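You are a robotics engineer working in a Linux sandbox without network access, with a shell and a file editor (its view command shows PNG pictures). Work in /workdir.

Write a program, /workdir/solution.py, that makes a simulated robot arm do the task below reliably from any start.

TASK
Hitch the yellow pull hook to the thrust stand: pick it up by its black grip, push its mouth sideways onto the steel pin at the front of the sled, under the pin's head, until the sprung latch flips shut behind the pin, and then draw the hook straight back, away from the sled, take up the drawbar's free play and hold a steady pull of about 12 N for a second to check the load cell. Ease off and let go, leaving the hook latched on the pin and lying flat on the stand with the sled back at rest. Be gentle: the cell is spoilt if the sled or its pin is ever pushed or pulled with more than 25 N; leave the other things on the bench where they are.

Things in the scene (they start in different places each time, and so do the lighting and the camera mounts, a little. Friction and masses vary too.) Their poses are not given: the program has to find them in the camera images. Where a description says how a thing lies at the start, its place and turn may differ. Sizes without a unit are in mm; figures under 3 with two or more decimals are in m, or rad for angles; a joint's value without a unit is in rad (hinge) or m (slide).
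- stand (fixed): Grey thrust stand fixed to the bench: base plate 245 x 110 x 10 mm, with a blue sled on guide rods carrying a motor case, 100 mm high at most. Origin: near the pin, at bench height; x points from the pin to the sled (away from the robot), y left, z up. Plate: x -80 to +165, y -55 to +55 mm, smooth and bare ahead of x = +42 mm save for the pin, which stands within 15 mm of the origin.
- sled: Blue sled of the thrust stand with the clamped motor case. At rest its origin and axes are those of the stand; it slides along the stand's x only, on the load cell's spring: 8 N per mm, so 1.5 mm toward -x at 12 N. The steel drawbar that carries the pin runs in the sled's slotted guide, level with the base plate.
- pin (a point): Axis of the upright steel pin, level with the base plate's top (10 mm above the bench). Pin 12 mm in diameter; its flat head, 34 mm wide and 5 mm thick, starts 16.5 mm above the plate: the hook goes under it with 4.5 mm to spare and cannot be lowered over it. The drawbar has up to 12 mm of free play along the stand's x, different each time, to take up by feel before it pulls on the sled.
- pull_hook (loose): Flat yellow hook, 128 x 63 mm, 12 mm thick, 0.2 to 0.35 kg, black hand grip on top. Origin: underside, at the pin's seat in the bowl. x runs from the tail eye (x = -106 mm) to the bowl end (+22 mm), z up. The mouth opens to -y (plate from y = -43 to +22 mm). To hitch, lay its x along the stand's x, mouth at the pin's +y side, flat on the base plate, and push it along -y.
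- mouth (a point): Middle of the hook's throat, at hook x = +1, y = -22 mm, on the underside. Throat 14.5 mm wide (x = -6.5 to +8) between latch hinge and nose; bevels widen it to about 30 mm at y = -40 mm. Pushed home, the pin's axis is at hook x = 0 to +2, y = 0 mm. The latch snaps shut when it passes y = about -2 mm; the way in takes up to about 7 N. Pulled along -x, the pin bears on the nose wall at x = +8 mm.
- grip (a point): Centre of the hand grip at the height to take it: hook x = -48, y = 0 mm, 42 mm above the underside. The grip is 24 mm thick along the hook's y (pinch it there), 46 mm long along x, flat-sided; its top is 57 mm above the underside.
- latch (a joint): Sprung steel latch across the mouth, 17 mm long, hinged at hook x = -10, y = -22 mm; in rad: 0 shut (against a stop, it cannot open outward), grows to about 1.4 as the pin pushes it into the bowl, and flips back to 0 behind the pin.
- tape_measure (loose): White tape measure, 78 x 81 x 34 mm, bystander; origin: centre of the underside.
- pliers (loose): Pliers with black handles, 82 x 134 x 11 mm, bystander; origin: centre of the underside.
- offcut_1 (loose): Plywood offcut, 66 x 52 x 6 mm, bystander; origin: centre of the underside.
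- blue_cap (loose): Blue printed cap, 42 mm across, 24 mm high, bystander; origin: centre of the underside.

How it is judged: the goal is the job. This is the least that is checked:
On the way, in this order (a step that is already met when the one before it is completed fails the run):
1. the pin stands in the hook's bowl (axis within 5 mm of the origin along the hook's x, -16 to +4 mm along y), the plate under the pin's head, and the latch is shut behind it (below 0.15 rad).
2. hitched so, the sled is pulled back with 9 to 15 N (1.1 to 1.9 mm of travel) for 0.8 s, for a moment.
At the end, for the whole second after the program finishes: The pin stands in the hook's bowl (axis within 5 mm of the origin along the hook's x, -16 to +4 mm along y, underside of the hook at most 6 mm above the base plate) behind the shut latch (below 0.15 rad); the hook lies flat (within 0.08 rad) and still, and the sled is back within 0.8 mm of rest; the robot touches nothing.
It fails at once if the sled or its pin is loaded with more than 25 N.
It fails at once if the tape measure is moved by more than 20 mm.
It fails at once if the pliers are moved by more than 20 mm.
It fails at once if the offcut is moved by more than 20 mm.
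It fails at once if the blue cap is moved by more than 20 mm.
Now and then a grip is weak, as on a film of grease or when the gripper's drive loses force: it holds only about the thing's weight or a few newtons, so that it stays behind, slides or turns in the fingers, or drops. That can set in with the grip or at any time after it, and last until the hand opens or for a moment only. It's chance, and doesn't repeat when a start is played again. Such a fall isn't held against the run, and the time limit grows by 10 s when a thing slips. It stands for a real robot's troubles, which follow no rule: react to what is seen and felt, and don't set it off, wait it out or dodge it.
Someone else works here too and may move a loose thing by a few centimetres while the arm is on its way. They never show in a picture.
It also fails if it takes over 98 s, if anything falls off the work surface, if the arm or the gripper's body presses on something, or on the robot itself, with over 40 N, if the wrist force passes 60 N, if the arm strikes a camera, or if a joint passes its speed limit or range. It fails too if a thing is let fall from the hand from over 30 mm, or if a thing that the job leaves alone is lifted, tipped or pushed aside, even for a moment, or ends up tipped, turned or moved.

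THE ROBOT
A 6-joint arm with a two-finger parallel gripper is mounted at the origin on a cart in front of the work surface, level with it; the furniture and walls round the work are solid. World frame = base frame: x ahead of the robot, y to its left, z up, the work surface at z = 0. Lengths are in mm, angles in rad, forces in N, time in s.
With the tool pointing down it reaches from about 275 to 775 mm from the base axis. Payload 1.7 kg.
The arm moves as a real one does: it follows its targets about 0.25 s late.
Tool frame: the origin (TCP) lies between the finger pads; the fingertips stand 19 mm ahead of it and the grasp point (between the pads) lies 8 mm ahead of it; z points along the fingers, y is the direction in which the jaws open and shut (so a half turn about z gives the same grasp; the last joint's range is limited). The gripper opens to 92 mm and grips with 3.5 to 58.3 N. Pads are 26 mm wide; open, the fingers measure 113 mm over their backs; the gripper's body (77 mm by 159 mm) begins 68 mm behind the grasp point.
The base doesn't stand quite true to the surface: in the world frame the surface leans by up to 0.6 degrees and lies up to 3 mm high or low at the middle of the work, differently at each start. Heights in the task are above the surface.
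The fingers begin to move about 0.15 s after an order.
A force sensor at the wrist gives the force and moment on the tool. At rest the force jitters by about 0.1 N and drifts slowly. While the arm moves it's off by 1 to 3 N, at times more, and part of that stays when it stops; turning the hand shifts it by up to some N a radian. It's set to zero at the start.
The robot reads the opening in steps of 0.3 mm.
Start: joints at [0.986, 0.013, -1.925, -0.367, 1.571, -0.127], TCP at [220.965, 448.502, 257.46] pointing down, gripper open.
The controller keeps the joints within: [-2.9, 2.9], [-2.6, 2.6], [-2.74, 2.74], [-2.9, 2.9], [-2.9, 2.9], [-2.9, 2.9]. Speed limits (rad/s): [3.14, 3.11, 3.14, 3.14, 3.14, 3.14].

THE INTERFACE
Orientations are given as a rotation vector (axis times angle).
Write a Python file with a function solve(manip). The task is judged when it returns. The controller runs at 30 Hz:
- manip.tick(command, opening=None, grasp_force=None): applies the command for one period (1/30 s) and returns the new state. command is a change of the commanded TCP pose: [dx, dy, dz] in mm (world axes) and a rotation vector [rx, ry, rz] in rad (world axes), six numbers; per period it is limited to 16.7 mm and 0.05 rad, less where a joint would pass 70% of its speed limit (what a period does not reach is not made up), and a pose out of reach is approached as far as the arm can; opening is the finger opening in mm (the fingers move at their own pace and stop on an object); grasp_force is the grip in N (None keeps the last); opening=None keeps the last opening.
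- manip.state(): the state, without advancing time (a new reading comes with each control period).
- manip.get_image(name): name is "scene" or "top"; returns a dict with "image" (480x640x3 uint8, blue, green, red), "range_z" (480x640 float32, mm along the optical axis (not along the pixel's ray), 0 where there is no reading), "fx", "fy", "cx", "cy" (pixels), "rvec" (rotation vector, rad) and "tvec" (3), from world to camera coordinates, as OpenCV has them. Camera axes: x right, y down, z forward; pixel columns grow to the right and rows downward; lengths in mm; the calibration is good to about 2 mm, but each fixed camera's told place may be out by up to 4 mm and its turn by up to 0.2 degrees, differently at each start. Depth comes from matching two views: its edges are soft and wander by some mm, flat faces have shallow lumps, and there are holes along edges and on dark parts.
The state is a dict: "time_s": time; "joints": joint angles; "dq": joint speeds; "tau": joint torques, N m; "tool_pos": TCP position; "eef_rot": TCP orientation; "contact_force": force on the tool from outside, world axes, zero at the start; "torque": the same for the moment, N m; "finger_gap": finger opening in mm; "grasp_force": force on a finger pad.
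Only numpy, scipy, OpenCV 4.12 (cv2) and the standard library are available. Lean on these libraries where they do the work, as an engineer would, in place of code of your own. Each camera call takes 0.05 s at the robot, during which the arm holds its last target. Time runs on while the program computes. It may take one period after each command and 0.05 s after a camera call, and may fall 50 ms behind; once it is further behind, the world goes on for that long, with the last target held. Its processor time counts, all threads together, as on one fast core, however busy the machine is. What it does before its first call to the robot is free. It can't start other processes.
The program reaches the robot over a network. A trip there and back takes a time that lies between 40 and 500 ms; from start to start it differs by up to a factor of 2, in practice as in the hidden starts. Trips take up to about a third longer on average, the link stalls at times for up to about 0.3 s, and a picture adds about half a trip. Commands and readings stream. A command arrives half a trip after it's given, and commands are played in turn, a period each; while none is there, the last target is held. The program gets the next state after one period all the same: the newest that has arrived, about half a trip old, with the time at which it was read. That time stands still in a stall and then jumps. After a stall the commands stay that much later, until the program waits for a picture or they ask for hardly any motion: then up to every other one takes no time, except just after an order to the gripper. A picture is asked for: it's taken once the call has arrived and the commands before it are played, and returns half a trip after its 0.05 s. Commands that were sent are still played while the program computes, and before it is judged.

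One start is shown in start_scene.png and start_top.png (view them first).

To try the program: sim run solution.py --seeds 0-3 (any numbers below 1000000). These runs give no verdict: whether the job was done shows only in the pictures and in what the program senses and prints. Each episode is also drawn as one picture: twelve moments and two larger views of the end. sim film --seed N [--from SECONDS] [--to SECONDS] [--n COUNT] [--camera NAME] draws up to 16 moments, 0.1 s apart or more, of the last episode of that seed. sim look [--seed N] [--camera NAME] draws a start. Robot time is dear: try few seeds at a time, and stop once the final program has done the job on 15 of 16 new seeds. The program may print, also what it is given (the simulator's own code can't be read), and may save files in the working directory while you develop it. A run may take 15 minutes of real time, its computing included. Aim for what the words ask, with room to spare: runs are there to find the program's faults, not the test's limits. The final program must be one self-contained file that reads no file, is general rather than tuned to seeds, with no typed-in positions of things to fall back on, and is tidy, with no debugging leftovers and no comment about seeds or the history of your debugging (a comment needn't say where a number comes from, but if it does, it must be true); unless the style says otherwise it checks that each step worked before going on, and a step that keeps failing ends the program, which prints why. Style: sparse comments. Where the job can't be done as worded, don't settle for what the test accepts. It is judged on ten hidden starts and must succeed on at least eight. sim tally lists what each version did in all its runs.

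View /workdir/start_scene.png

View /workdir/start_top.png

```bash
cd /workdir; ls -la; sim --help; sim run --help; sim film --help; sim look --help; nproc; python3 -c "import cv2,scipy,numpy;print(cv2.__version__,scipy.__version__,numpy.__version__)"
```

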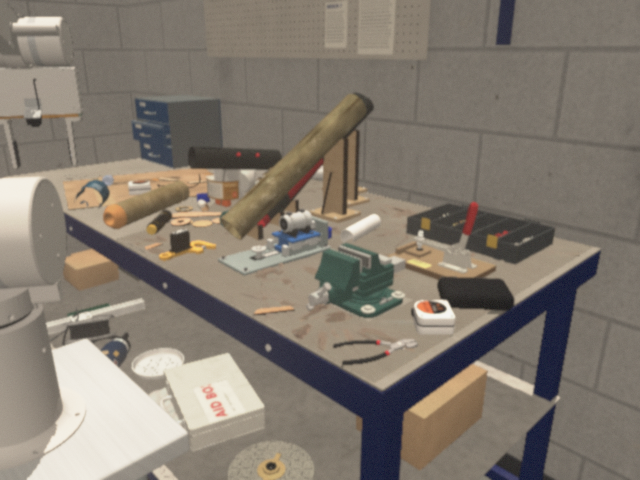

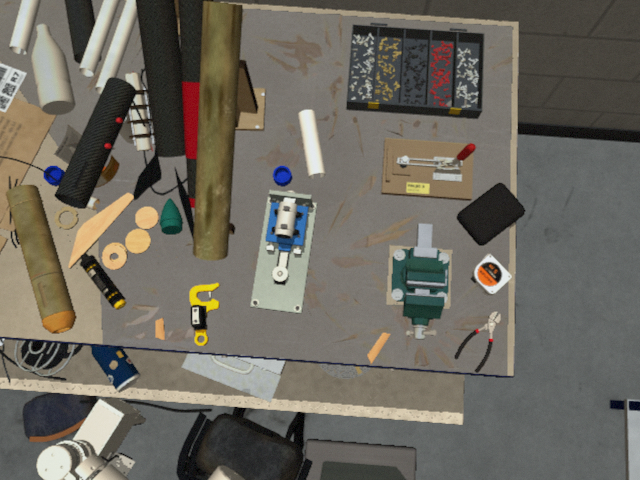

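```text
total 936
drwxr-xr-x  3 agent agent   4096 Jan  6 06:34 .
drwxr-xr-x 23 root  root    4096 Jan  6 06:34 ..
drwxr-xr-x  2 agent agent   4096 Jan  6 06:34 pics
-rw-r--r--  1 agent agent 443337 Jan  1  1970 start_scene.png
-rw-r--r--  1 agent agent 497642 Jan  1  1970 start_top.png
usage: sim [-h] {run,look,film,tally} ...

positional arguments:
  {run,look,film,tally}

options:
  -h, --help            show this help message and exit
usage: sim run [-h] [--seeds SEEDS] [--film] program

positional arguments:
  program

options:
  -h, --help     show this help message and exit
  --seeds SEEDS
  --film
usage: sim film [-h] [--seed SEED] [--from START] [--to STOP] [--n N]
                [--camera CAMERA]

options:
  -h, --help       show this help message and exit
  --seed SEED
  --from START
  --to STOP
  --n N
  --camera CAMERA
usage: sim look [-h] [--seed SEED] [--camera CAMERA]

options:
  -h, --help       show this help message and exit
  --seed SEED
  --camera CAMERA
4
4.12.0 1.16.1 2.3.5
```

```bash
cd /workdir; mkdir -p data; cat > cap.py <<'E'
import pickle, time, numpy as np, os
def solve(manip):
    s=manip.state(); print(s)
    d={'s':s}
    for n in ('top','scene'):
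        d[n]=[manip.get_image(n) for i in range(4)]
        print(manip.state()['time_s'])
    print({k:v for k,v in d['top'][0].items() if k not in('image','range_z')})
    print({k:v for k,v in d['scene'][0].items() if k not in('image','range_z')})
    fn='data/c_%d.pkl'%int(time.time()*1000%1e9)
    pickle.dump(d,open(fn,'wb')); print(fn)
E
sim run cap.py --seeds 0-5; ls data pics
```

```text
seed 0: ran (2.82 s)
  peaks (forces smoothed over 0.04 s; joint_speed as a share of its limit): {'wrist_N': 0.03, 'joint_speed': 0.0}
  printed:
    {'time_s': 0.0, 'joints': array([ 0.98619532,  0.01329405, -1.92599537, -0.36719879,  1.57080127,
           -0.12681552]), 'dq': array([ 4.62590272e-04, -3.99313871e-04, -4.55834102e-05, -2.71436041e-04,
           -9.15018210e-04, -1.22988466e-04]), 'tau': array([-2.47676667e-02, -1.73988164e+01,  1.54885355e+01, -3.16931211e+00,
           -5.83080493e-03,  1.45554915e-03]), 'tool_pos': array([220.84581018, 448.31746253, 256.96120413]), 'eef_rot': array([ 2.66709134e+00,  1.65917612e+00, -1.85120077e-03]), 'contact_force': array([0., 0., 0.]), 'torque': array([-7.43302031e-05, -1.04584970e-03,  6.32645363e-04]), 'grasp_force': 0.0, 'finger_gap': 91.924}
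    0.7167
    1.475
    {'fx': 643.7300301966537, 'fy': 643.7300301966537, 'cx': 334.02953618423226, 'cy': 241.17872250295747, 'rvec': array([ 2.11946707, -2.11164233,  0.20710837]), 'tvec': array([ 116.92358254,  624.62435587, 1249.43720538])}
    {'fx': 531.1495826343458, 'fy': 531.1495826343458, 'cx': 317.4885140414725, 'cy': 241.80409508172545, 'rvec': array([ 1.77875225, -0.73748589,  0.4841445 ]), 'tvec': array([-370.90062147,  220.79595919,  684.94484071])}
    data/c_217296913.pkl
seed 1: ran (2.51 s)
  peaks (forces smoothed over 0.04 s; joint_speed as a share of its limit): {'wrist_N': 0.02, 'joint_speed': 0.0}
  printed:
    {'time_s': 0.0, 'joints': array([ 0.98620544,  0.01329675, -1.9260156 , -0.36720811,  1.57080397,
           -0.12679658]), 'dq': array([-0.0002324 ,  0.00025417, -0.00091093, -0.00023296,  0.00122233,
            0.00097746]), 'tau': array([-1.11314413e-01, -1.32938367e+01,  1.31259490e+01, -3.17539450e+00,
           -4.70374416e-03,  3.31795943e-03]), 'tool_pos': array([220.83830911, 448.31622716, 256.9517819 ]), 'eef_rot': array([ 2.66709591e+00,  1.65916264e+00, -1.87237253e-03]), 'contact_force': array([0., 0., 0.]), 'torque': array([0.01212199, 0.00808086, 0.0045677 ]), 'grasp_force': 0.0, 'finger_gap': 91.924}
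    0.575
    1.175
    {'fx': 643.7300301966537, 'fy': 643.7300301966537, 'cx': 334.02953618423226, 'cy': 241.17872250295747, 'rvec': array([ 2.11814202, -2.15793593,  0.18513585]), 'tvec': array([ 111.06578131,  593.35146716, 1264.62483815])}
    {'fx': 531.1495826343458, 'fy': 531.1495826343458, 'cx': 317.4885140414725, 'cy': 241.80409508172545, 'rvec': array([ 1.79974805, -0.72636445,  0.50300179]), 'tvec': array([-380.21599806,  224.37995508,  662.86747555])}
    data/c_217296602.pkl
seed 2: ran (2.85 s)
  peaks (forces smoothed over 0.04 s; joint_speed as a share of its limit): {'wrist_N': 0.02, 'joint_speed': 0.0}
  printed:
    {'time_s': 0.0, 'joints': array([ 0.98621119,  0.01330164, -1.92600974, -0.36719975,  1.57079536,
           -0.12679089]), 'dq': array([-0.00024376, -0.00038975,  0.00096203, -0.00033255,  0.00043029,
           -0.00071639]), 'tau': array([-3.48208446e-03, -1.74518532e+01,  1.30701817e+01, -3.16772947e+00,
           -4.77788497e-03, -2.54548019e-03]), 'tool_pos': array([220.8372794 , 448.31663582, 256.95057185]), 'eef_rot': array([ 2.66708659e+00,  1.65915697e+00, -1.87728718e-03]), 'contact_force': array([0., 0., 0.]), 'torque': array([-0.00018609,  0.00176106,  0.001328  ]), 'grasp_force': 0.0, 'finger_gap': 91.924}
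    0.7167
    1.5083
    {'fx': 643.7300301966537, 'fy': 643.7300301966537, 'cx': 334.02953618423226, 'cy': 241.17872250295747, 'rvec': array([ 2.08191767, -2.14546819,  0.19328763]), 'tvec': array([ 124.68574074,  603.92777964, 1273.98312244])}
    {'fx': 531.1495826343458, 'fy': 531.1495826343458, 'cx': 317.4885140414725, 'cy': 241.80409508172545, 'rvec': array([ 1.79952361, -0.71499815,  0.51110658]), 'tvec': array([-380.88056624,  205.95484621,  690.38211626])}
    data/c_217297095.pkl
seed 3: ran (2.58 s)
  peaks (forces smoothed over 0.04 s; joint_speed as a share of its limit): {'wrist_N': 0.04, 'joint_speed': 0.0}
  printed:
    {'time_s': 0.0, 'joints': array([ 0.98619979,  0.01330101, -1.92600651, -0.36720058,  1.57081086,
           -0.12680032]), 'dq': array([-0.00039928,  0.00088413, -0.00057639,  0.00031994, -0.00040278,
           -0.00046315]), 'tau': array([ 1.20033458e-01, -1.74806946e+01,  1.54642757e+01, -3.16248524e+00,
            4.47524484e-03, -3.97749535e-04]), 'tool_pos': array([220.84040186, 448.31687352, 256.95264331]), 'eef_rot': array([ 2.66710186e+00,  1.65916281e+00, -1.88072874e-03]), 'contact_force': array([0., 0., 0.]), 'torque': array([-0.00954297,  0.00149469,  0.00727485]), 'grasp_force': 0.0, 'finger_gap': 91.924}
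    0.6
    1.2417
    {'fx': 643.7300301966537, 'fy': 643.7300301966537, 'cx': 334.02953618423226, 'cy': 241.17872250295747, 'rvec': array([ 2.10360058, -2.13152102,  0.19435669]), 'tvec': array([ 116.22918936,  604.19614781, 1267.16826418])}
    {'fx': 531.1495826343458, 'fy': 531.1495826343458, 'cx': 317.4885140414725, 'cy': 241.80409508172545, 'rvec': array([ 1.8062856 , -0.67147227,  0.52538267]), 'tvec': array([-374.44921203,  204.15953601,  680.40778988])}
    data/c_217294683.pkl
seed 4: ran (2.42 s)
  peaks (forces smoothed over 0.04 s; joint_speed as a share of its limit): {'wrist_N': 0.03, 'joint_speed': 0.0}
  printed:
    {'time_s': 0.0, 'joints': array([ 0.98620572,  0.01329659, -1.92600352, -0.36719631,  1.57080488,
           -0.12680076]), 'dq': array([-0.00015933,  0.00038582, -0.00022689, -0.0010206 , -0.00068087,
            0.00025093]), 'tau': array([-7.38826614e-02, -1.72194537e+01,  1.55341615e+01, -3.17452159e+00,
           -9.39350586e-03, -1.96947355e-03]), 'tool_pos': array([220.83881081, 448.31757752, 256.95544649]), 'eef_rot': array([ 2.66709306e+00,  1.65916914e+00, -1.87235320e-03]), 'contact_force': array([0., 0., 0.]), 'torque': array([ 0.00169285, -0.00316619,  0.01481622]), 'grasp_force': 0.0, 'finger_gap': 91.924}
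    0.5333
    1.0917
    {'fx': 643.7300301966537, 'fy': 643.7300301966537, 'cx': 334.02953618423226, 'cy': 241.17872250295747, 'rvec': array([ 2.04116509, -2.19765925,  0.21126063]), 'tvec': array([ 143.14870771,  621.14493419, 1247.50959386])}
    {'fx': 531.1495826343458, 'fy': 531.1495826343458, 'cx': 317.4885140414725, 'cy': 241.80409508172545, 'rvec': array([ 1.82753644, -0.73189484,  0.50652417]), 'tvec': array([-379.99405216,  223.93787805,  674.98200759])}
    data/c_217309401.pkl
seed 5: ran (2.68 s)
  peaks (forces smoothed over 0.04 s; joint_speed as a share of its limit): {'wrist_N': 0.01, 'joint_speed': 0.0}
  printed:
    {'time_s': 0.0, 'joints': array([ 0.98620609,  0.01329424, -1.92601345, -0.36721119,  1.57080657,
           -0.12680982]), 'dq': array([ 2.12848987e-04,  1.13760700e-03,  3.71717974e-05, -3.86393095e-04,
            9.86056413e-06, -1.09462228e-04]), 'tau': array([-3.66676240e-02, -1.74669324e+01,  1.30641273e+01, -3.16426935e+00,
           -1.11794119e-02,  1.65592498e-03]), 'tool_pos': array([220.83830634, 448.31776766, 256.95469725]), 'eef_rot': array([ 2.66708915e+00,  1.65918412e+00, -1.86302726e-03]), 'contact_force': array([0., 0., 0.]), 'torque': array([-0.01425899, -0.00501505, -0.00121649]), 'grasp_force': 0.0, 'finger_gap': 91.924}
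    0.65
    1.3417
    {'fx': 643.7300301966537, 'fy': 643.7300301966537, 'cx': 334.02953618423226, 'cy': 241.17872250295747, 'rvec': array([ 2.06991667, -2.14893415,  0.20831096]), 'tvec': array([ 126.49689195,  610.61162943, 1269.72697647])}
    {'fx': 531.1495826343458, 'fy': 531.1495826343458, 'cx': 317.4885140414725, 'cy': 241.80409508172545, 'rvec': array([ 1.7604716 , -0.73263957,  0.51163052]), 'tvec': array([-370.73283647,  235.04485519,  651.6165766 ])}
    data/c_217310048.pkl
6 run
data:
c_217294683.pkl
c_217296602.pkl
c_217296913.pkl
c_217297095.pkl
c_217309401.pkl
c_217310048.pkl

pics:
```

```bash
cd /workdir; cd data; mv c_217296913.pkl s0.pkl; mv c_217296602.pkl s1.pkl; mv c_217297095.pkl s2.pkl; mv c_217294683.pkl s3.pkl; mv c_217309401.pkl s4.pkl; mv c_217310048.pkl s5.pkl; cd ..
cat > viz.py <<'E'
import pickle,cv2,numpy as np
def cloud(im):
    z=im['range_z'];v,u=np.mgrid[:480,:640]
    P=np.dstack([(u-im['cx'])/im['fx']*z,(v-im['cy'])/im['fy']*z,z])
    R=cv2.Rodrigues(np.array(im['rvec']))[0]
    return (P-im['tvec'])@R
if __name__=='__main__':
  rows=[];rows2=[];rows3=[]
  for i in range(6):
    d=pickle.load(open(f'data/s{i}.pkl','rb'))
    im=d['top'][0]
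    for n in ('top','scene'):
        R=cv2.Rodrigues(d[n][0]['rvec'])[0];print(n,-R.T@d[n][0]['tvec'])
    rows.append(cv2.resize(im['image'][150:380,130:400],None,fx=2.4,fy=2.4,interpolation=cv2.INTER_CUBIC))
    h=cloud(im)[...,2];h[im['range_z']==0]=-20
    rows3.append(cv2.resize(cv2.applyColorMap(np.clip((h+20)*2.5,0,255).astype('u1'),cv2.COLORMAP_TURBO)[150:380,130:400],None,fx=2.4,fy=2.4,interpolation=cv2.INTER_NEAREST))
    rows2.append(cv2.resize(d['scene'][0]['image'][170:330,130:400],None,fx=2.4,fy=2.4,interpolation=cv2.INTER_CUBIC))
  for n,r in (('a',rows),('b',rows2),('c',rows3)):
    cv2.imwrite(f'{n}.png',np.vstack([np.hstack(r[:3]),np.hstack(r[3:])]))
E
python3 viz.py
```

View /workdir/a.png

View /workdir/b.png

View /workdir/c.png

```text
top [ 365.54028786  114.42222864 1348.40939326]
scene [-120.78533859 -684.26692727  415.52043951]
top [ 378.68240339  111.21738298 1344.584651  ]
scene [-102.03354723 -663.90928931  427.92227143]
top [ 349.66680728   94.41642139 1368.25690442]
scene [-125.62724316 -686.79387899  420.29374778]
top [ 354.03542142   99.44091709 1359.79705972]
scene [-120.19738303 -673.85311109  419.90792187]
top [ 377.2205605   111.34640612 1344.58149442]
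scene [-106.64734461 -660.42493184  450.12177992]
top [ 343.38334743   97.76041958 1368.78975651]
scene [-114.83345268 -659.11494999  411.91485011]
```

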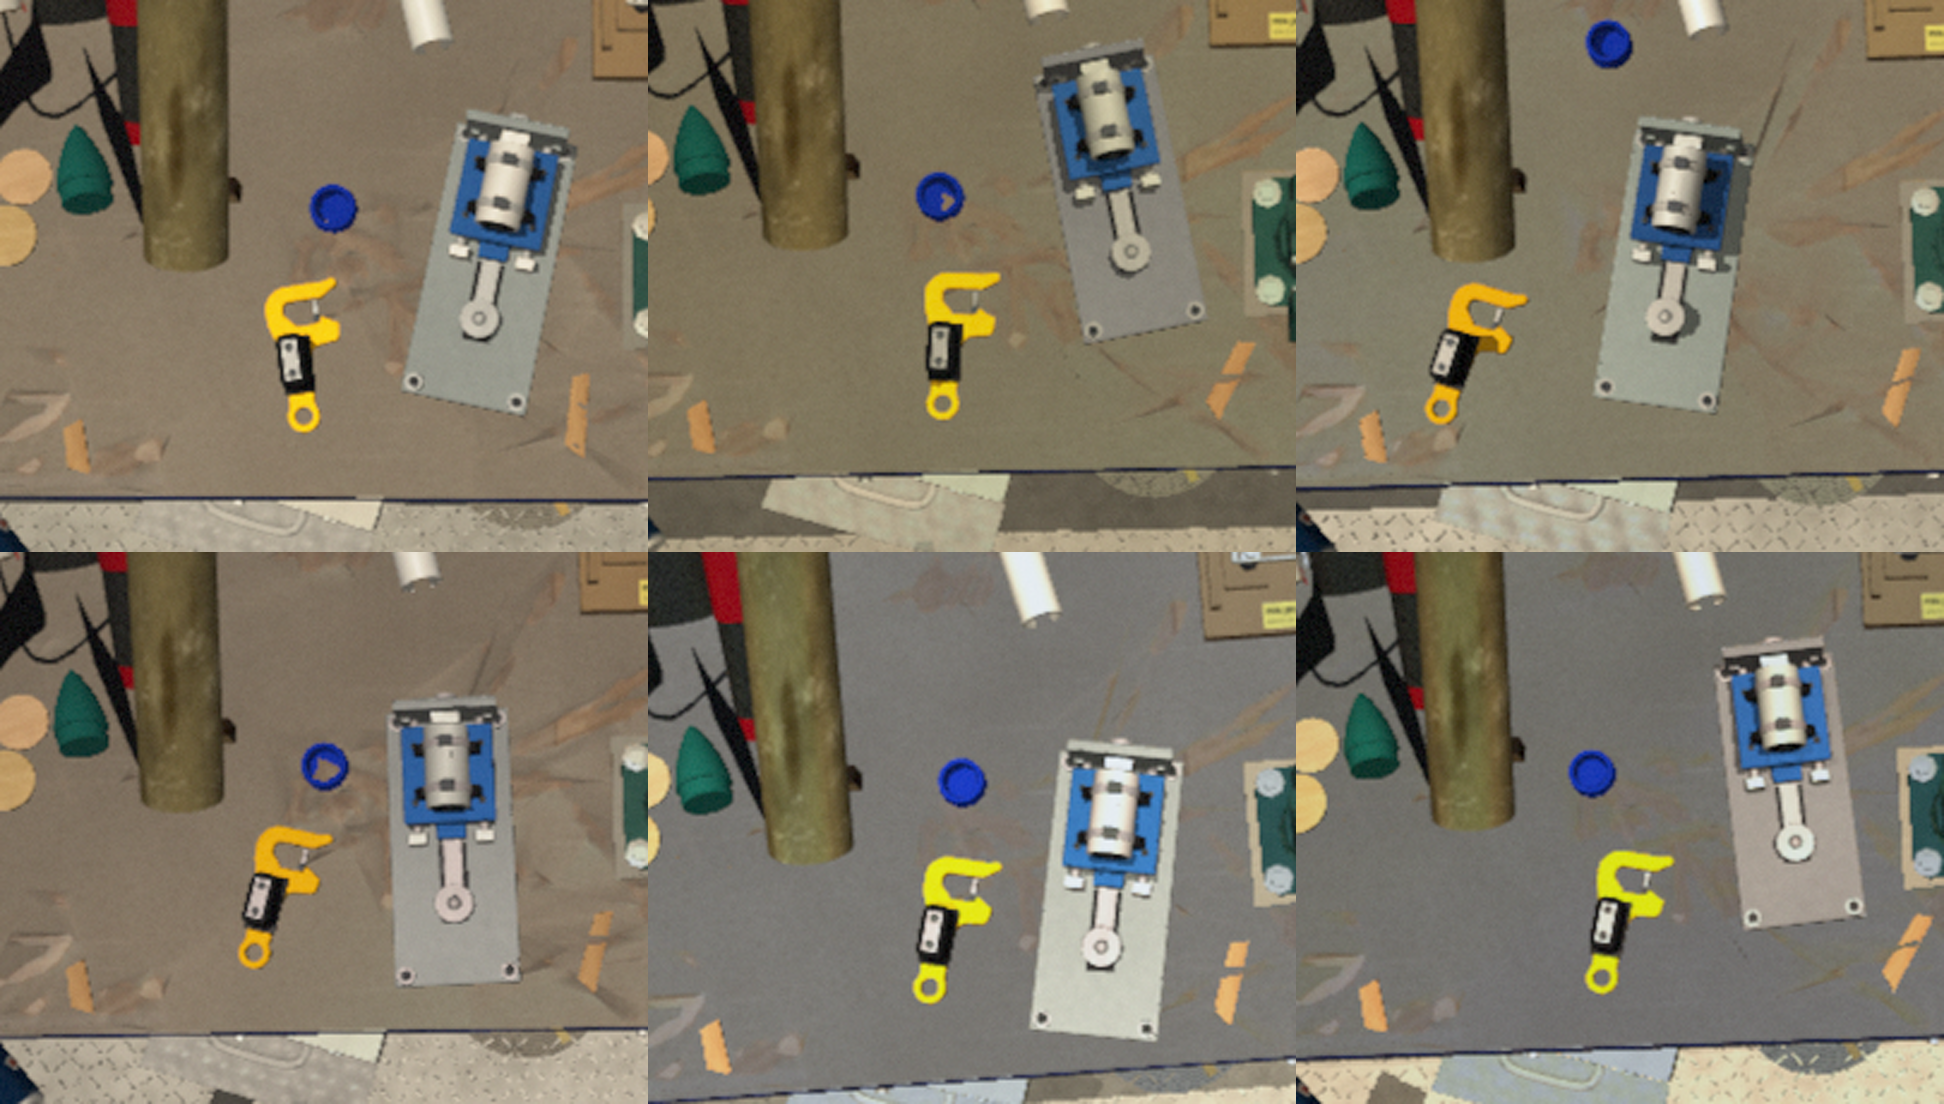

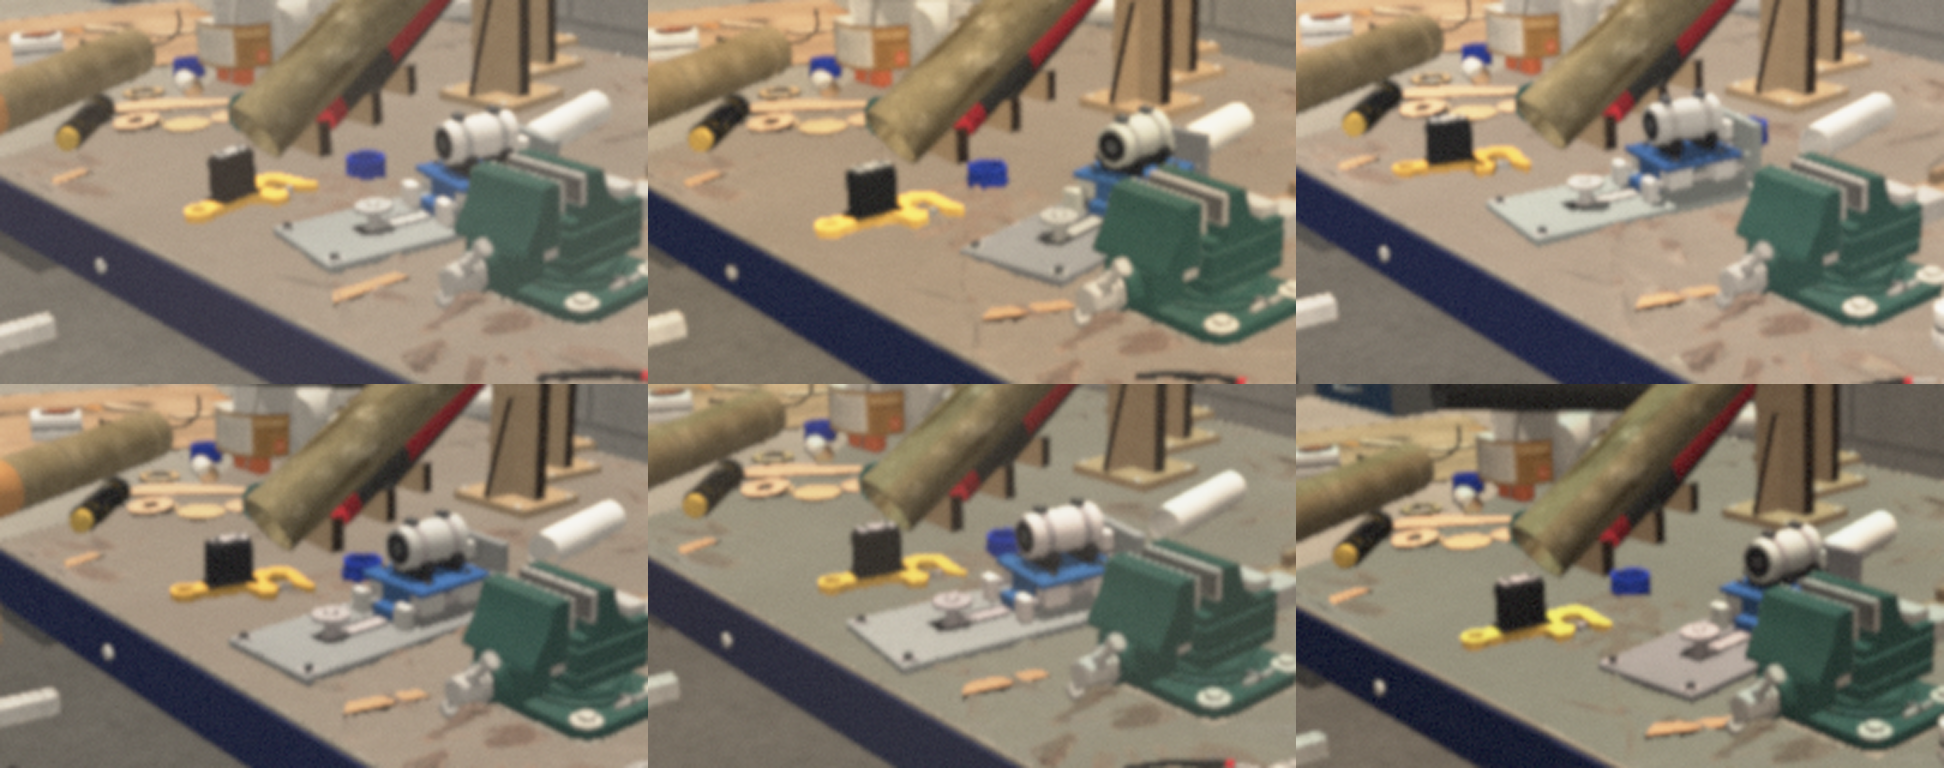

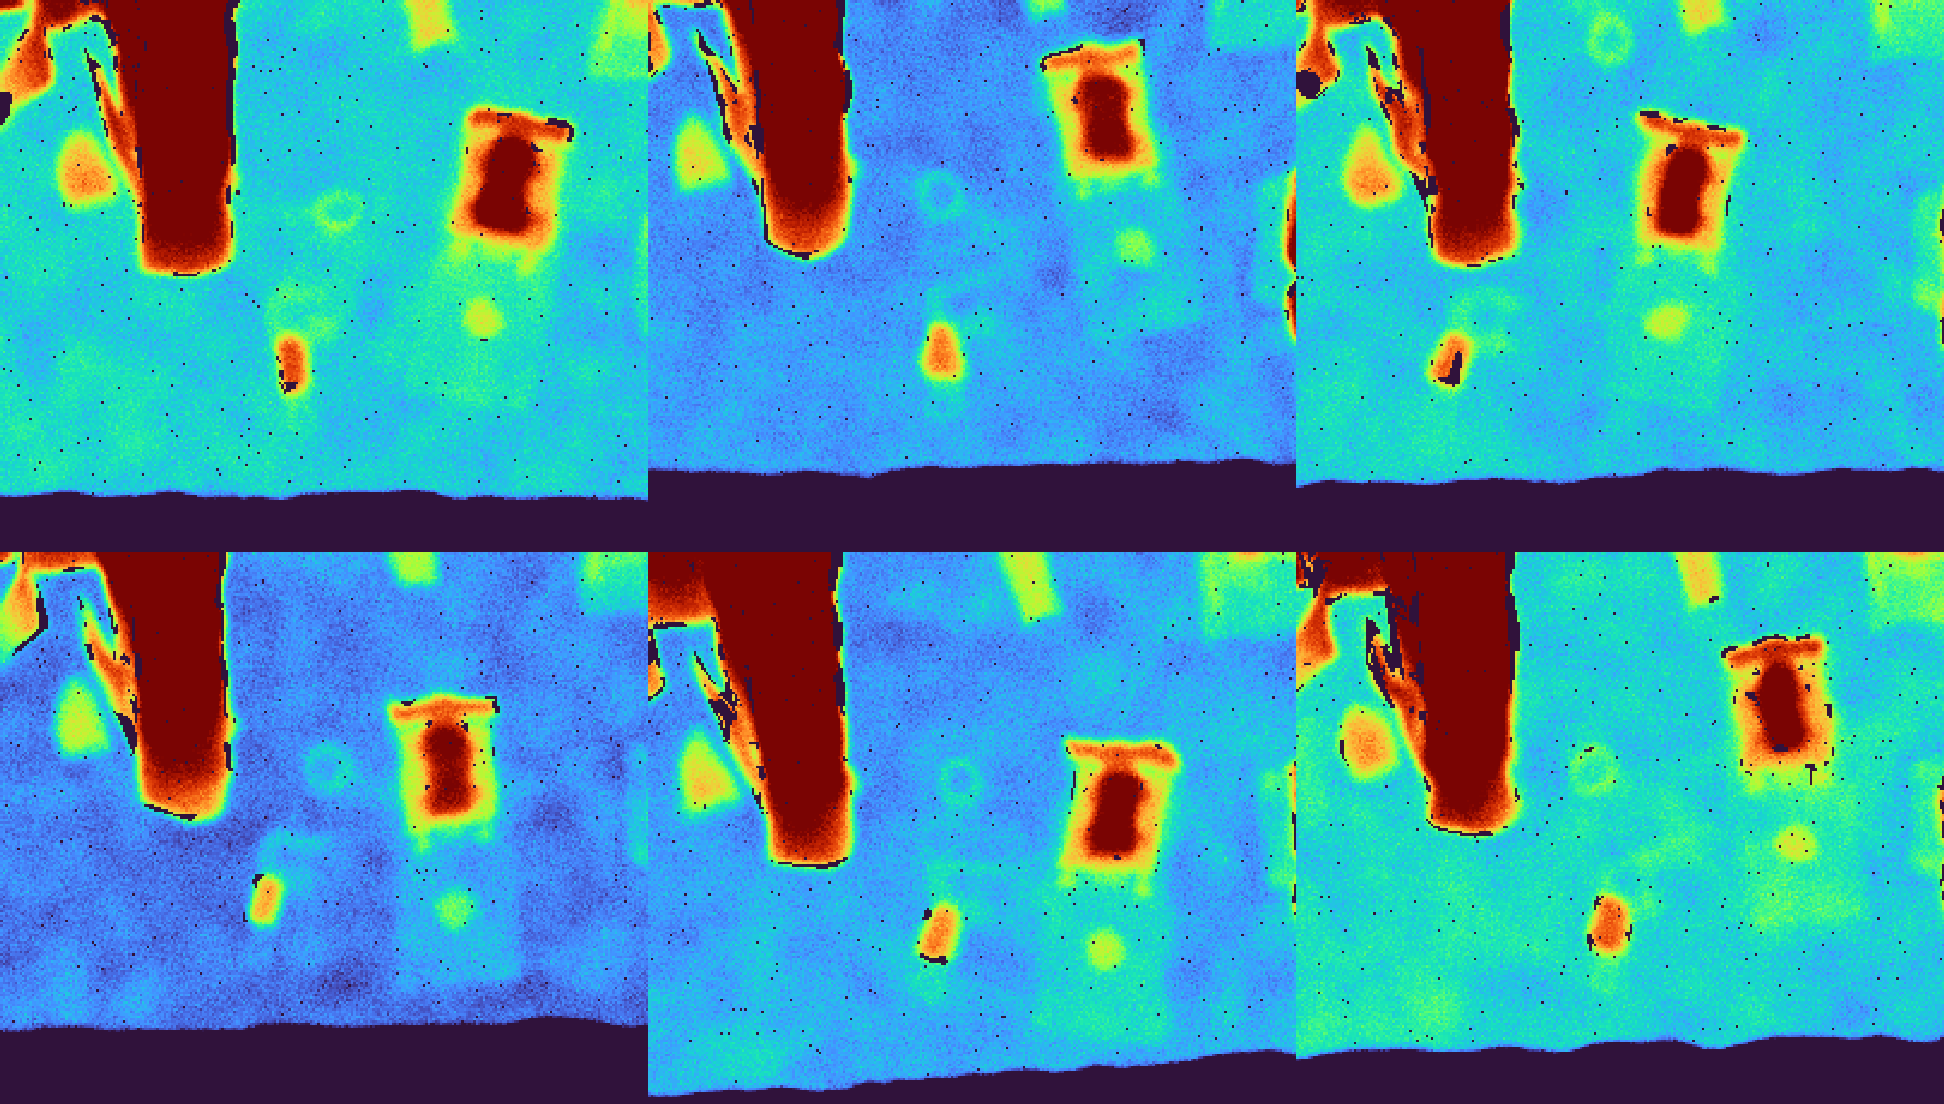

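```bash
cd /workdir; cat > viz2.py <<'E'
import pickle,cv2,numpy as np
from viz import cloud
def ortho(im,img,x0,x1,y0,y1,z,res):
    X,Y=np.meshgrid(np.arange(x1,x0,-res),np.arange(y1,y0,-res),indexing='ij')
    R=cv2.Rodrigues(im['rvec'])[0]
    P=np.dstack([X,Y,X*0+z])@R.T+im['tvec']
    return cv2.remap(img,(P[...,0]/P[...,2]*im['fx']+im['cx']).astype('f4'),(P[...,1]/P[...,2]*im['fy']+im['cy']).astype('f4'),cv2.INTER_CUBIC)
if __name__=='__main__':
  out=[]
  for i in range(6):
    d=pickle.load(open(f'data/s{i}.pkl','rb'))
    img=np.mean([a['image'] for a in d['top']],0).astype('f4')
    print(np.std([a['image'][250:300,300:380] for a in d['top']],0).mean(),np.std([a['range_z'][250:300,300:380] for a in d['top']],0).mean())
    o=np.clip(ortho(d['top'][0],img,360,800,-50,400,12,0.4),0,255).astype('u1')
    for x in range(400,800,100): cv2.line(o,(0,int((800-x)/.4)),(20,int((800-x)/.4)),(0,0,255));cv2.putText(o,str(x),(20,int((800-x)/.4)),0,.5,(0,0,255))
    for y in range(0,400,100): cv2.line(o,(int((400-y)/.4),0),(int((400-y)/.4),20),(0,0,255));cv2.putText(o,str(y),(int((400-y)/.4),30),0,.5,(0,0,255))
    out.append(o)
    for n in('top','scene'):
        P=cloud(d[n][0]); m=(d[n][0]['range_z']>0)&(P[...,0]>400)&(P[...,0]<800)&(abs(P[...,1]-100)<250)&(abs(P[...,2])<22)
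        Q=P[m]; 
        for k in range(5):
            A=np.c_[Q[:,:2]-[500,150],np.ones(len(Q))];c=np.linalg.lstsq(A,Q[:,2],rcond=None)[0];r=Q[:,2]-A@c;Q=Q[abs(r)<2*r.std()]
        print(i,n,c.round(4),r.std())
  cv2.imwrite('a.png',np.hstack(out[:2]));cv2.imwrite('b.png',np.hstack(out[4:]))
E
python3 viz2.py
```

View /workdir/a.png

```text
1.26999235581803 10.18933
0 top [-9.0000e-04  1.0000e-03  9.8702e+00] 3.302076482315937
0 scene [1.10000e-02 1.04000e-02 1.24861e+01] 2.9679405076141996
1.3014693715814223 12.464196
1 top [-0.009  -0.0024  1.9895] 3.3869628313709885
1 scene [-2.6000e-03 -1.5000e-03  3.2332e+00] 2.2779631740888835
1.3364754381496633 13.917143
2 top [3.3000e-03 5.9000e-03 7.0441e+00] 3.187175336619637
2 scene [1.9200e-02 2.4000e-03 5.3847e+00] 3.251101815175401
1.3208515308712963 13.368112
3 top [ 0.0059 -0.0054 -2.8169] 3.6829547028105414
3 scene [0.0175 0.0028 0.8422] 3.2279273843716574
1.267291974946412 22.606337
4 top [-0.0136 -0.0066  5.1436] 3.841183554951667
4 scene [ 8.000e-03 -7.500e-03  9.385e+00] 2.834524594308148
1.241438413394253 12.863911
5 top [1.00000e-04 4.00000e-03 1.07979e+01] 3.3852182213406508
5 scene [0.0213 0.0028 2.6489] 2.5719318463117173
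```

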